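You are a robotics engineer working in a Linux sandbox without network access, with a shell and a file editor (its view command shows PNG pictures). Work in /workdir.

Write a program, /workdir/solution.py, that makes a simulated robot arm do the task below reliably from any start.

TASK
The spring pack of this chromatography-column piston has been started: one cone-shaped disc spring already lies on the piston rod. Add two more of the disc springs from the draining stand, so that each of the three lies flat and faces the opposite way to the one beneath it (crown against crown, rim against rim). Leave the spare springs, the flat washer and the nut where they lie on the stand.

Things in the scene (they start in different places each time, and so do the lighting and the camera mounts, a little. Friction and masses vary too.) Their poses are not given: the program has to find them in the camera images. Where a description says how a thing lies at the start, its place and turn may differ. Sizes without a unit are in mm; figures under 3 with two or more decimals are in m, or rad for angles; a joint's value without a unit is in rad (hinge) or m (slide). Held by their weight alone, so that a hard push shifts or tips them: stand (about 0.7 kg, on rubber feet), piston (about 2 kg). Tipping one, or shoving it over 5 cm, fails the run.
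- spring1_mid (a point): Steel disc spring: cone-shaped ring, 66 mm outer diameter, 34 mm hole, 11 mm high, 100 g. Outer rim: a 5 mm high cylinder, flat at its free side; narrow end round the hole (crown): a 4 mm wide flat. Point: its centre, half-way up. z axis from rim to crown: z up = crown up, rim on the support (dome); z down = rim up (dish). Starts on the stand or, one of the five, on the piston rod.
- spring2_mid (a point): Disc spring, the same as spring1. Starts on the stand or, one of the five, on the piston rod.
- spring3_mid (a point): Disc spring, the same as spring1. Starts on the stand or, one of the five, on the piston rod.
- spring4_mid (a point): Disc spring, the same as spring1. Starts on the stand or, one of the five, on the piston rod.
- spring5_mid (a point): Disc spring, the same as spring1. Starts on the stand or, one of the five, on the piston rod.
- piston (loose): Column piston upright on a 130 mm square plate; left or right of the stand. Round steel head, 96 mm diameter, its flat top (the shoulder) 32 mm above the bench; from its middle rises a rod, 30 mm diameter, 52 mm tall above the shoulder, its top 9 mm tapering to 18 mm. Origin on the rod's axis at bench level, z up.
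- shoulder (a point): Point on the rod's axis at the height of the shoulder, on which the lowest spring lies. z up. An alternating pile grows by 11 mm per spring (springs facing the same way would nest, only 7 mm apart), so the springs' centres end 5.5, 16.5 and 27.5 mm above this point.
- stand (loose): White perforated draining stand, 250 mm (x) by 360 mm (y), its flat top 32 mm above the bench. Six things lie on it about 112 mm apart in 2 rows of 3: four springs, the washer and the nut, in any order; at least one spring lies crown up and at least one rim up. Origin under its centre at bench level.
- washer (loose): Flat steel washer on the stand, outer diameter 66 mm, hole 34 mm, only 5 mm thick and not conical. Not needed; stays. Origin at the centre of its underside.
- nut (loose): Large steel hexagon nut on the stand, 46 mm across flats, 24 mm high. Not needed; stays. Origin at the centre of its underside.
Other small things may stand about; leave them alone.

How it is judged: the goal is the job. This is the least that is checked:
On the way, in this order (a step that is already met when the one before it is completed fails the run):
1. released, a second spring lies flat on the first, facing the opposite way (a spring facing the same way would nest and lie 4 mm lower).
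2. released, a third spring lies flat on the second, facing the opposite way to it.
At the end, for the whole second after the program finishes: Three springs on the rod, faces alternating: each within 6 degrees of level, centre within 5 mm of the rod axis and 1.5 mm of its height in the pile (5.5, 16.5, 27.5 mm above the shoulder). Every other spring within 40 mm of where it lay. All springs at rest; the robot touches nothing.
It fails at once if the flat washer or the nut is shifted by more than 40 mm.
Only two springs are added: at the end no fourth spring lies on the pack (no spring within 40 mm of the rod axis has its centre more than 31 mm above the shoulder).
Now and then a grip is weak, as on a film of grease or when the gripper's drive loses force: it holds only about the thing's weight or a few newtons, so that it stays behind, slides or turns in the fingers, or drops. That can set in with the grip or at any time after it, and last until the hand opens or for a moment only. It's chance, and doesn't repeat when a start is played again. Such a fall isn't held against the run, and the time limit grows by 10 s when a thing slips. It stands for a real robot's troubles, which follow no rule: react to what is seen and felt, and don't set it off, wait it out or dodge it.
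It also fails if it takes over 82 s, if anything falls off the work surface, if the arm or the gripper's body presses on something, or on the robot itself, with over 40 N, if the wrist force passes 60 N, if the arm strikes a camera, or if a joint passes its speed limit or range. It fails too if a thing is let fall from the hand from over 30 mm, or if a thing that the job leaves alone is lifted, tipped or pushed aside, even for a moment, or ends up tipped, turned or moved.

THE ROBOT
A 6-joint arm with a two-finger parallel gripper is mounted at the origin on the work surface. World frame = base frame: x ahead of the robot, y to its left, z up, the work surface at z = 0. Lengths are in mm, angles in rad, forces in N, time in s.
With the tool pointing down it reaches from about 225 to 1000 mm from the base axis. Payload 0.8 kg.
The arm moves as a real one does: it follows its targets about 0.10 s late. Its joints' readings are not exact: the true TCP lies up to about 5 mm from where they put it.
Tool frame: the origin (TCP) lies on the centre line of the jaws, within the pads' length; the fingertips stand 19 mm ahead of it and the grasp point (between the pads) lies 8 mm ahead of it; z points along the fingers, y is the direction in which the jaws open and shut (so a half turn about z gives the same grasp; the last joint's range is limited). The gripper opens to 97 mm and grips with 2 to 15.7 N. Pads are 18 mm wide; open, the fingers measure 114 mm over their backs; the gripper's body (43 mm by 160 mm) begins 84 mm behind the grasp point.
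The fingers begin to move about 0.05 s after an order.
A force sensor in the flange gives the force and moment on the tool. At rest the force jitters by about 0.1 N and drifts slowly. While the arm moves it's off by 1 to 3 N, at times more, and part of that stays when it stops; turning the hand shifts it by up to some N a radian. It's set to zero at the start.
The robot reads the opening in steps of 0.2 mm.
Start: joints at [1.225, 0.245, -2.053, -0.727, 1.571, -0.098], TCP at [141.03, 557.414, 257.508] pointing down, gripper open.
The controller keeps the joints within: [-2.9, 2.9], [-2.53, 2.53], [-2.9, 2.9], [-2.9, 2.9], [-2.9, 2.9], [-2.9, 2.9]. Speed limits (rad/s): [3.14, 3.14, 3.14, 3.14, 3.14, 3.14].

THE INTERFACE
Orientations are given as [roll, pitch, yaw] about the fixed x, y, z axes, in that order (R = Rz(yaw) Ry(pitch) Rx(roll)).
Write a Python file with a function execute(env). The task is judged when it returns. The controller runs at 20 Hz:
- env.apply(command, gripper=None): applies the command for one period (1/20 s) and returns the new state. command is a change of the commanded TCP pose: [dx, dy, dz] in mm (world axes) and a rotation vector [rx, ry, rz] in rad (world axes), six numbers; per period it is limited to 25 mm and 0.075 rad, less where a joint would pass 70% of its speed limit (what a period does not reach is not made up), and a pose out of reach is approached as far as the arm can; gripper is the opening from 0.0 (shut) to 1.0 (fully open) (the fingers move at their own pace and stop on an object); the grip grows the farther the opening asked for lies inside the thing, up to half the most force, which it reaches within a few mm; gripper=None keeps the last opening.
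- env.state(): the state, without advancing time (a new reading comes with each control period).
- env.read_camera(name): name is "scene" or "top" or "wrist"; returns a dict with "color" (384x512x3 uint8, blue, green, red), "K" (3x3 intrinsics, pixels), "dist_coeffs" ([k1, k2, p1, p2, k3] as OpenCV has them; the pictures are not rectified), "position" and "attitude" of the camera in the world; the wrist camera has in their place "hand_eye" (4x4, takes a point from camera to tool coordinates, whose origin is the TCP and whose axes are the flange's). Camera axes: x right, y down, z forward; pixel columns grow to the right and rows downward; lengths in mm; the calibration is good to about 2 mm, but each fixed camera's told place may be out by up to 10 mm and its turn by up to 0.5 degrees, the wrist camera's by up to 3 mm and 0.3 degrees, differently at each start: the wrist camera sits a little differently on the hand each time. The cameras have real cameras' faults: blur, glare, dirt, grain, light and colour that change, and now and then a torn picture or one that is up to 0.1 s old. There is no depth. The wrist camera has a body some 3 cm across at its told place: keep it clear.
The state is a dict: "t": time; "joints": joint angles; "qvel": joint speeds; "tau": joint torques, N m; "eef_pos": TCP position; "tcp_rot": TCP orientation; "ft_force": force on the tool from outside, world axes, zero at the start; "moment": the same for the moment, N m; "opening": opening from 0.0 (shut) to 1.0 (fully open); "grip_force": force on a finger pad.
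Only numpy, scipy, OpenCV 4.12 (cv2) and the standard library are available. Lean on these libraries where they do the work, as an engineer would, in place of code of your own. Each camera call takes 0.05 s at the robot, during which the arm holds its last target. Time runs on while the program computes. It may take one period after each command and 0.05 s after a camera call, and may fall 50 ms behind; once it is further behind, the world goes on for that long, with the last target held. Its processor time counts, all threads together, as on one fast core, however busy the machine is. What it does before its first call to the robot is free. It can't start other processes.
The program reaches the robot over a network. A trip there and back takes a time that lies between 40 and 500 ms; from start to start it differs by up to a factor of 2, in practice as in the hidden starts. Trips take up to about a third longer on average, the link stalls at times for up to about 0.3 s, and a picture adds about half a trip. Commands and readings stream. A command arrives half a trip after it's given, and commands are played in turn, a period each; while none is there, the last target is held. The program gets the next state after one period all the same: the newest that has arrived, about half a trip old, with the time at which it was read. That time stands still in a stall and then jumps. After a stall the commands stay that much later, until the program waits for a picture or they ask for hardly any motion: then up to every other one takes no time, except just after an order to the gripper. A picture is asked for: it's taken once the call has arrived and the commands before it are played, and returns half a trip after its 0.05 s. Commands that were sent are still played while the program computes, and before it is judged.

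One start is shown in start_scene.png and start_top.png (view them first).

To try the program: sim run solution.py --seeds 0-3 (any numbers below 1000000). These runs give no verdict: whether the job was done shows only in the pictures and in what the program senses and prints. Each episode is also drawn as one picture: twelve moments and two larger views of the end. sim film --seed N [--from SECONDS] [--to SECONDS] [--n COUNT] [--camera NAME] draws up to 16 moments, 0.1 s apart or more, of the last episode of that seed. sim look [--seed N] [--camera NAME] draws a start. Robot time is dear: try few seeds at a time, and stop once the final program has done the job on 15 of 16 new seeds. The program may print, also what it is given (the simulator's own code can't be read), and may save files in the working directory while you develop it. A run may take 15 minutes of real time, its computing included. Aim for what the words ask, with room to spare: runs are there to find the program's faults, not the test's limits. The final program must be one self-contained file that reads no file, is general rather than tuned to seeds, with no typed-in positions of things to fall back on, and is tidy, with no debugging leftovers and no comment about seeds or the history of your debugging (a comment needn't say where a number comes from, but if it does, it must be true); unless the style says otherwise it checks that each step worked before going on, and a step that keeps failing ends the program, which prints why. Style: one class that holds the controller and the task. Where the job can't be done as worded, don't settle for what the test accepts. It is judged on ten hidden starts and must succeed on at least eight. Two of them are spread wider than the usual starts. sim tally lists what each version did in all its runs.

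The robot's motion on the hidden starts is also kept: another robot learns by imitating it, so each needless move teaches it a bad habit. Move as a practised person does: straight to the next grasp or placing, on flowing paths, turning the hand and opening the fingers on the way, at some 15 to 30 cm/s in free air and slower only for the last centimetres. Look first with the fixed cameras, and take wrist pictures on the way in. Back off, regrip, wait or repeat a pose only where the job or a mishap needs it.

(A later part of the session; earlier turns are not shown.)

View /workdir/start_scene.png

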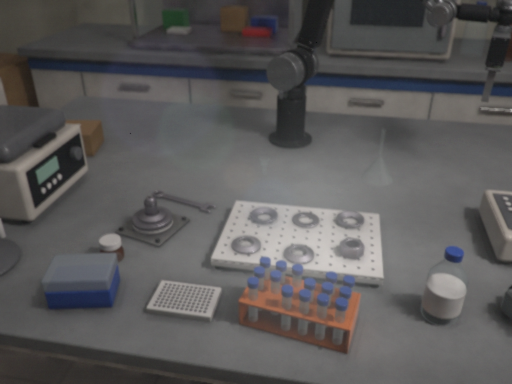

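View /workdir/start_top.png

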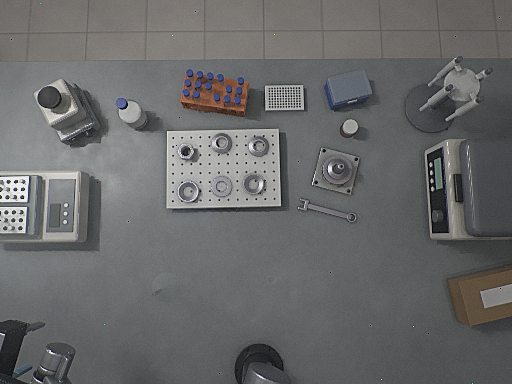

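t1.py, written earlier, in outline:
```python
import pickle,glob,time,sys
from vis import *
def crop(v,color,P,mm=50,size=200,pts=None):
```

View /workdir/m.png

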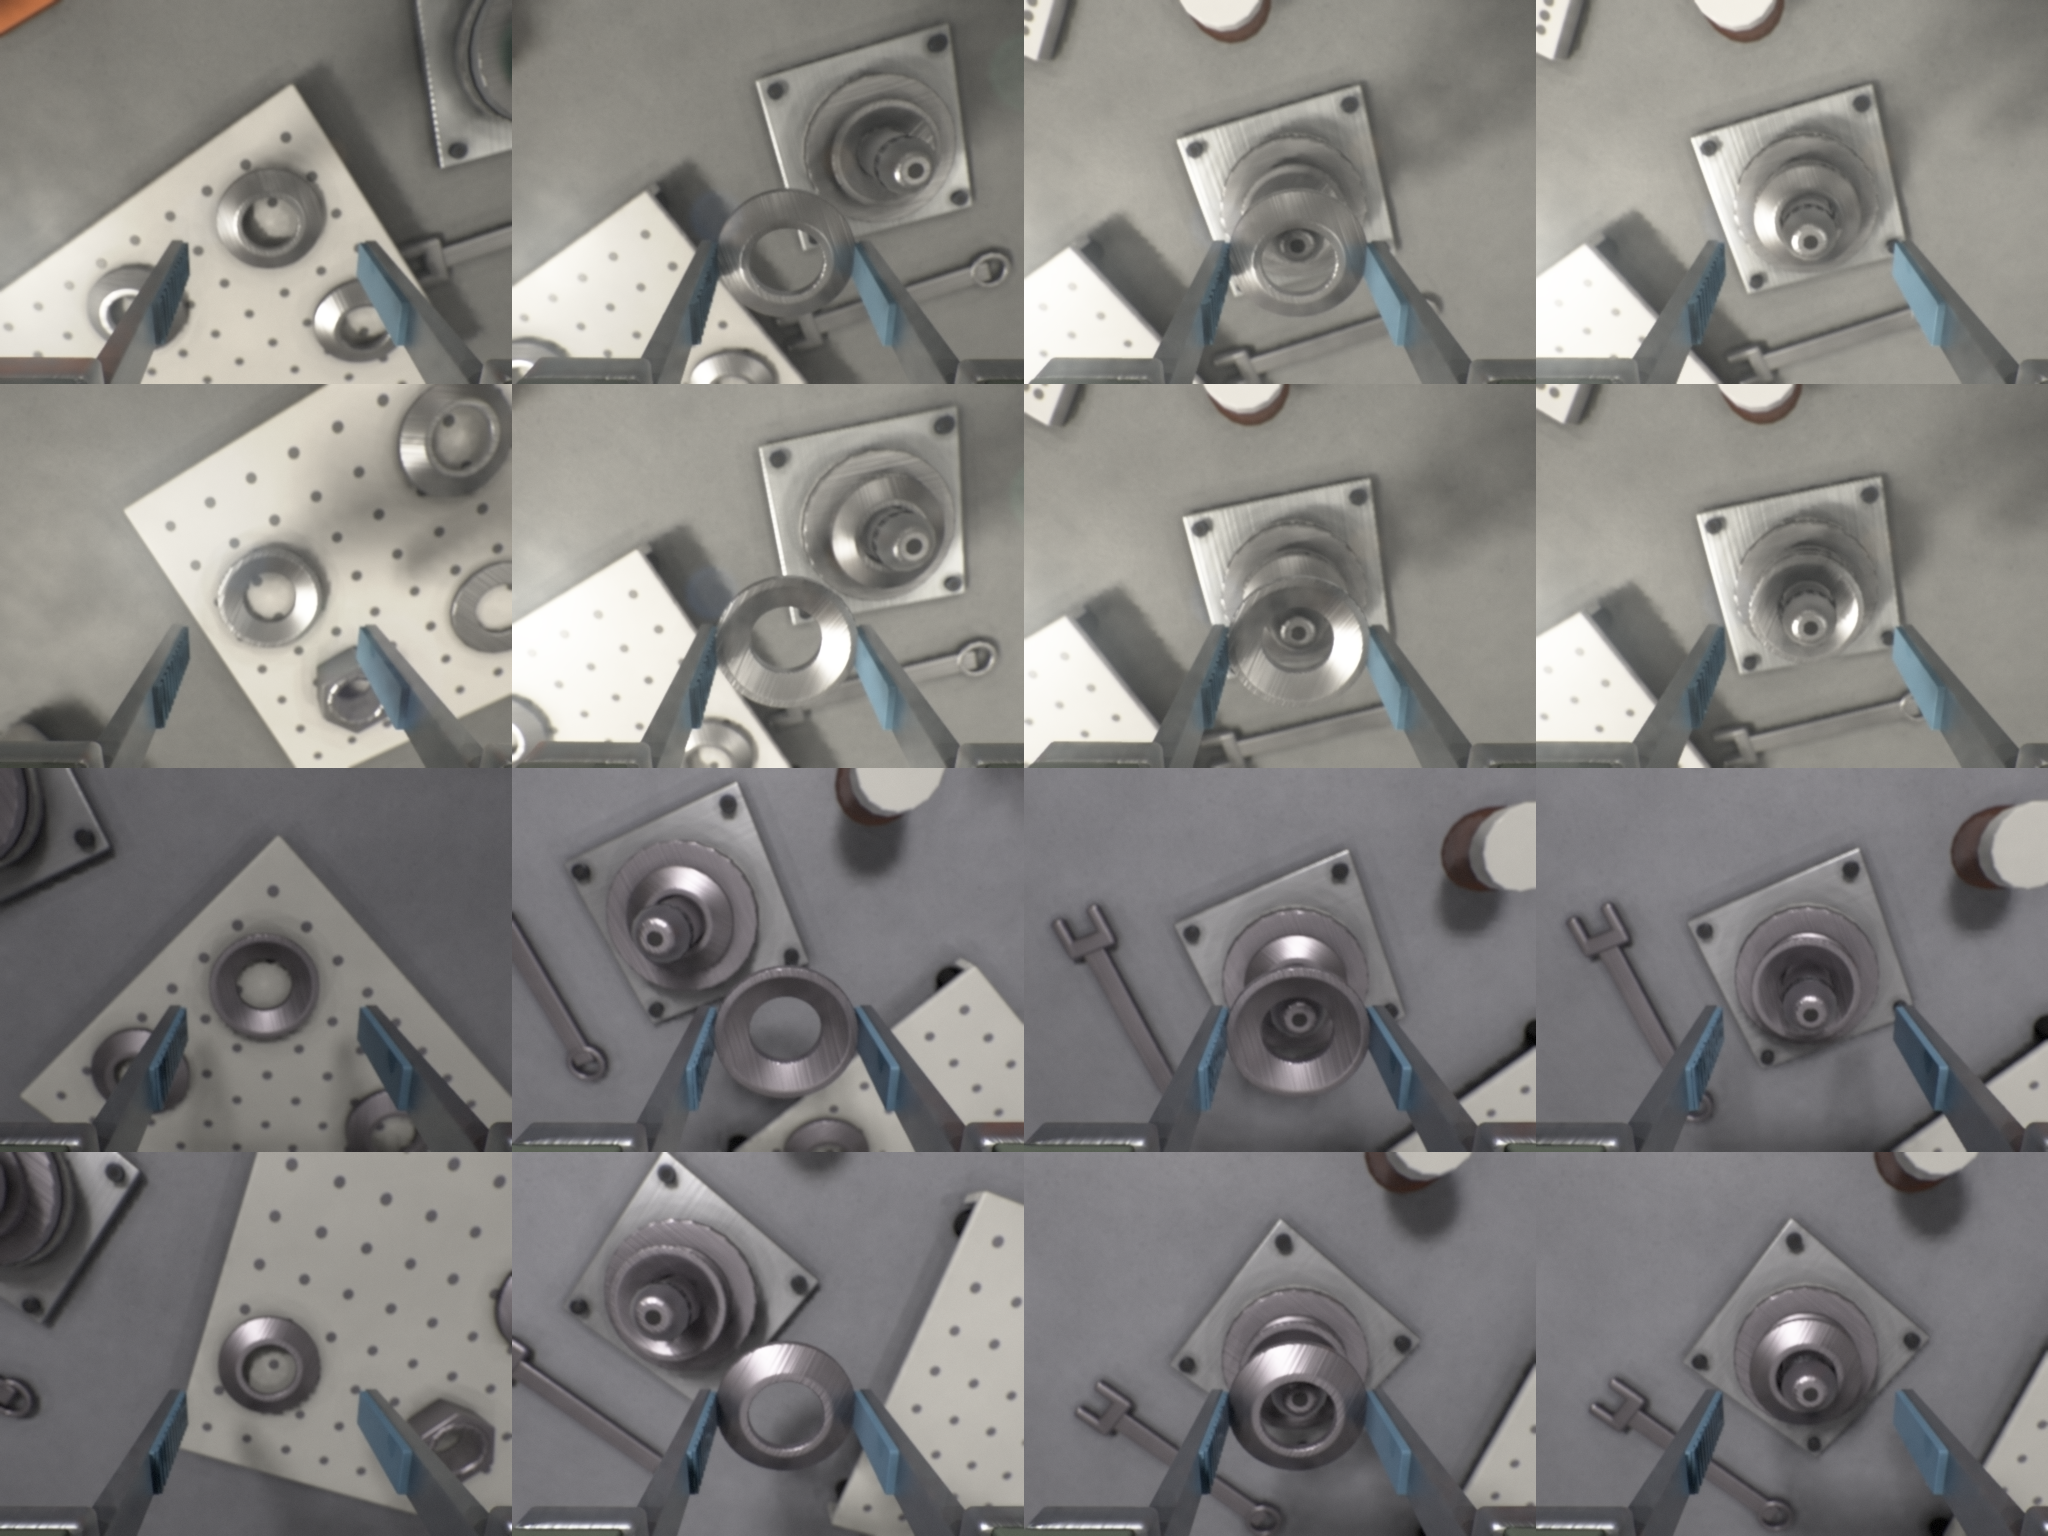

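```bash
cd /workdir; cat > t6.py <<'E'
from t1 import *
for f in ('2180824','2180488'):
    L=pickle.load(open('logs/%s.pkl'%f,'rb')); T=L['s0']['eef_pos']+np.cumsum([c[:3] for c,g,s in L['log']],0)
    E=np.array([s['eef_pos'] for c,g,s in L['log']])-T; F=np.array([s['ft_force'] for c,g,s in L['log']])
    for k in (2,5,7,10):
        i=L['pics'][k][2]; r=T[i,:2]/np.linalg.norm(T[i,:2]); sl=slice(i,i+36,2)
        print(f,k,'z',(T+E)[sl,2].round(0)); print('  rad',(E[sl,:2]@r).round(1)); print('  tan',(E[sl,:2]@[-r[1],r[0]]).round(1));print('  F',np.linalg.norm(F[sl]-F[i],axis=1).round(1))
    pi={'2180824':([554.4,-134,3],1.125,('dome','dish')),'2180488':([506,243,3],1.237,('dish','dome'))}[f]
    for k,kind in zip((5,10),pi[2]):
        _,p,_,s=L['pics'][k]; v=wrist_view(p,s)
        h=fit_part(v,kind,s['eef_pos']-[0,0,19],6); fr=fit_part(v,kind,h.origin,0,depth=True,tilt=True)
        print('held',h.origin-s['eef_pos'],h.score,fr.origin-s['eef_pos'],fr.rotation[:2,2],fr.score)
        print('piston',fit_piston(v,np.array(pi[0])+[2,-3,1],pi[1],8,[(OUTLINES[kind],h.origin,np.eye(3))]),pi[0])
    for k in (3,4,8,9):
        _,p,_,s=L['pics'][k]; v=wrist_view(p,s); kind=pi[2][k>5]
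        fr=fit_part(v,kind,s['eef_pos']-[0,0,19],6,depth=True,tilt=True); print('  ',fr.origin-s['eef_pos'],fr.rotation[:2,2],fr.score)
E
python3 t6.py
```

```text
2180824 2 z [107. 107. 107. 107. 108. 104.  95.  85.  68.  64.  62.  62.  62.  62.  62.  62.  60.  59.]
  rad [0.  0.1 0.4 0.8 1.7 3.8 5.3 5.6 3.1 1.8 1.1 0.9 0.5 0.4 0.6 0.7 0.6 0.5]
  tan [ 0.4  0.4  0.3  0.2 -0.1 -0.3 -0.5 -0.6 -0.3 -0.2 -0.1 -0.1 -0.1 -0.1 -0.1 -0.1 -0.1 -0.1]
  F [0.  0.2 0.3 0.6 0.9 1.  2.4 1.7 1.3 1.1 0.7 0.4 0.7 0.4 0.5 0.8 1.2 0.4]
2180824 5 z [113. 113. 113. 113. 112. 110. 107. 104. 100.  97.  93.  89.  84.  80.  76.  75.  75.  75.]
  rad [-1.2 -1.2 -1.2 -1.2 -0.9 -0.4  0.   0.7  1.4  1.9  2.5  2.3  0.7  0.5  0.6  0.5  0.5  0.5]
  tan [ 0.1  0.1  0.1  0.1  0.1  0.1  0.  -0.  -0.1 -0.2 -0.2 -0.5 -0.3 -0.2 -0.1 -0.1 -0.1 -0. ]
  F [0.  0.5 0.4 0.6 0.9 1.4 0.9 1.6 1.3 1.2 2.1 4.8 4.5 1.4 2.2 1.1 1.2 1.6]
2180824 7 z [118. 118. 118. 118. 117. 114. 107.  91.  79.  66.  62.  62.  62.  62.  62.  62.  62.  61.]
  rad [0.2 0.3 0.4 0.7 0.9 2.  3.6 5.  4.  1.7 0.9 1.  0.7 0.4 0.4 0.6 0.8 0.7]
  tan [ 0.3  0.3  0.3  0.3  0.3  0.2  0.1 -0.   0.1  0.2  0.3  0.3  0.3  0.4  0.4  0.3  0.3  0.3]
  F [0.  0.4 0.5 0.6 0.9 1.6 2.5 1.9 1.9 1.8 1.2 1.4 1.2 1.6 1.5 1.8 1.1 1.3]
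2180824 10 z [114. 114. 114. 114. 114. 111. 109. 106. 102.  98.  94.  91.  87.  87.  86.  86.  87.  86.]
  rad [0.2 0.1 0.1 0.1 0.  0.  0.7 1.5 2.2 2.7 1.9 1.  0.5 0.5 0.4 0.3 0.4 0.3]
  tan [ 0.   0.1  0.1  0.1  0.1  0.1  0.  -0.1 -0.1 -0.2 -0.2 -0.1  0.   0.   0.   0.   0.   0. ]
  F [0.  0.6 0.8 0.6 0.7 1.1 0.6 0.7 1.2 2.7 2.3 1.7 0.4 0.5 0.8 0.8 1.4 0.6]
held [ -0.39  -0.94 -19.  ] 0.8109253 [ -0.58  -0.56 -19.77] [-0.01 -0.03] 0.8326908
piston (array([ 553.95, -133.99,    3.15]), np.float64(1.1237937544858365), np.float32(1.18105)) [554.4, -134, 3]
held [ -0.1   -0.81 -19.  ] 0.7305342 [ -1.26  -0.19 -21.29] [ 0.03 -0.01] 0.75048894
piston (array([ 553.94, -134.2 ,    3.33]), np.float64(1.1272791126863912), np.float32(1.2960054)) [554.4, -134, 3]
   [ -1.04  -0.42 -20.52] [-0.01 -0.02] 0.9091562
   [ -1.02  -0.4  -20.52] [-0.01 -0.02] 0.91848433
   [ -1.42  -0.32 -21.81] [ 0.05 -0.01] 0.9387264
   [ -0.93  -0.55 -20.79] [0.01 0.  ] 0.94586295
2180488 2 z [107. 107. 107. 107. 107. 107. 101.  87.  76.  66.  64.  64.  64.  64.  64.  63.  62.  61.]
  rad [-0.   0.1  0.2  0.4  0.9  2.3  4.   5.4  4.7  2.1  1.3  1.1  0.7  0.4  0.6  0.7  0.4  0.3]
  tan [-0.   0.2 -0.1 -1.  -2.1 -2.7 -2.5 -1.6 -0.8  0.1  0.3  0.3  0.4  0.4  0.4  0.4  0.5  0.5]
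  F [0.  0.7 0.7 0.9 0.5 0.3 1.1 1.1 0.5 0.9 0.4 0.2 0.5 0.3 0.2 0.4 0.7 0.8]
2180488 5 z [114. 114. 114. 114. 113. 111. 107. 104. 100.  96.  91.  87.  84.  79.  76.  73.  73.  73.]
  rad [0.3 0.3 0.3 0.3 0.2 0.6 1.4 2.  2.9 2.9 1.7 1.2 0.9 0.6 0.5 0.2 0.2 0.2]
  tan [0.7 0.7 0.7 0.7 0.7 0.7 0.6 0.5 0.5 0.3 0.4 0.5 0.5 0.5 0.6 0.6 0.6 0.6]
  F [0.  0.3 0.3 0.5 0.7 1.6 1.7 1.2 2.3 2.  0.5 1.5 1.3 1.3 1.5 0.9 0.9 0.7]
2180488 7 z [118. 118. 118. 118. 118. 118. 107.  93.  79.  70.  66.  65.  65.  65.  64.  63.  62.  61.]
  rad [0.3 0.3 0.3 0.3 0.6 1.9 2.2 1.9 1.1 0.6 0.4 0.6 0.6 0.5 0.4 0.3 0.2 0.3]
  tan [0.3 0.3 0.3 0.4 0.5 0.5 0.5 0.5 0.6 0.7 0.7 0.7 0.6 0.6 0.6 0.7 0.7 0.7]
  F [0.  0.3 0.1 0.2 0.5 1.4 1.5 2.2 0.8 1.  0.7 0.4 0.7 0.4 0.8 0.4 0.8 0.5]
2180488 10 z [114. 114. 114. 114. 114. 112. 108. 105. 101.  97.  94.  89.  85.  84.  84.  84.  84.  84.]
  rad [0.3 0.3 0.3 0.3 0.3 0.7 1.4 2.  2.8 2.9 2.1 1.  0.7 0.4 0.4 0.4 0.4 0.5]
  tan [0.8 0.8 0.8 0.8 0.8 0.8 0.7 0.7 0.6 0.6 0.6 0.7 0.7 0.7 0.8 0.8 0.8 0.7]
  F [0.  0.1 0.1 0.3 0.3 1.  0.9 0.7 0.9 1.4 1.4 1.5 0.5 0.9 0.8 0.7 0.7 0.3]
held [ -1.12  -2.58 -19.  ] 0.92080027 [ -0.54  -0.97 -15.88] [ 0.   -0.03] 0.9620913
piston (array([507.23, 242.81,   4.  ]), np.float64(1.2309310532563824), np.float32(1.2044406)) [506, 243, 3]
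held [ -0.11  -0.66 -19.  ] 1.3785077 [ -0.02  -0.6  -18.74] [ 0.01 -0.01] 1.3824769
piston (array([506.31, 242.68,   3.44]), np.float64(1.2333682755347448), np.float32(1.0391647)) [506, 243, 3]
   [ -0.9   -2.05 -17.95] [ 0.   -0.01] 1.179869
   [ -1.06  -2.32 -18.49] [0. 0.] 1.1795223
   [  0.24  -0.62 -18.49] [-0.02 -0.01] 1.1844349
   [ -0.26  -0.8  -19.24] [-0.01 -0.01] 1.1773171
```

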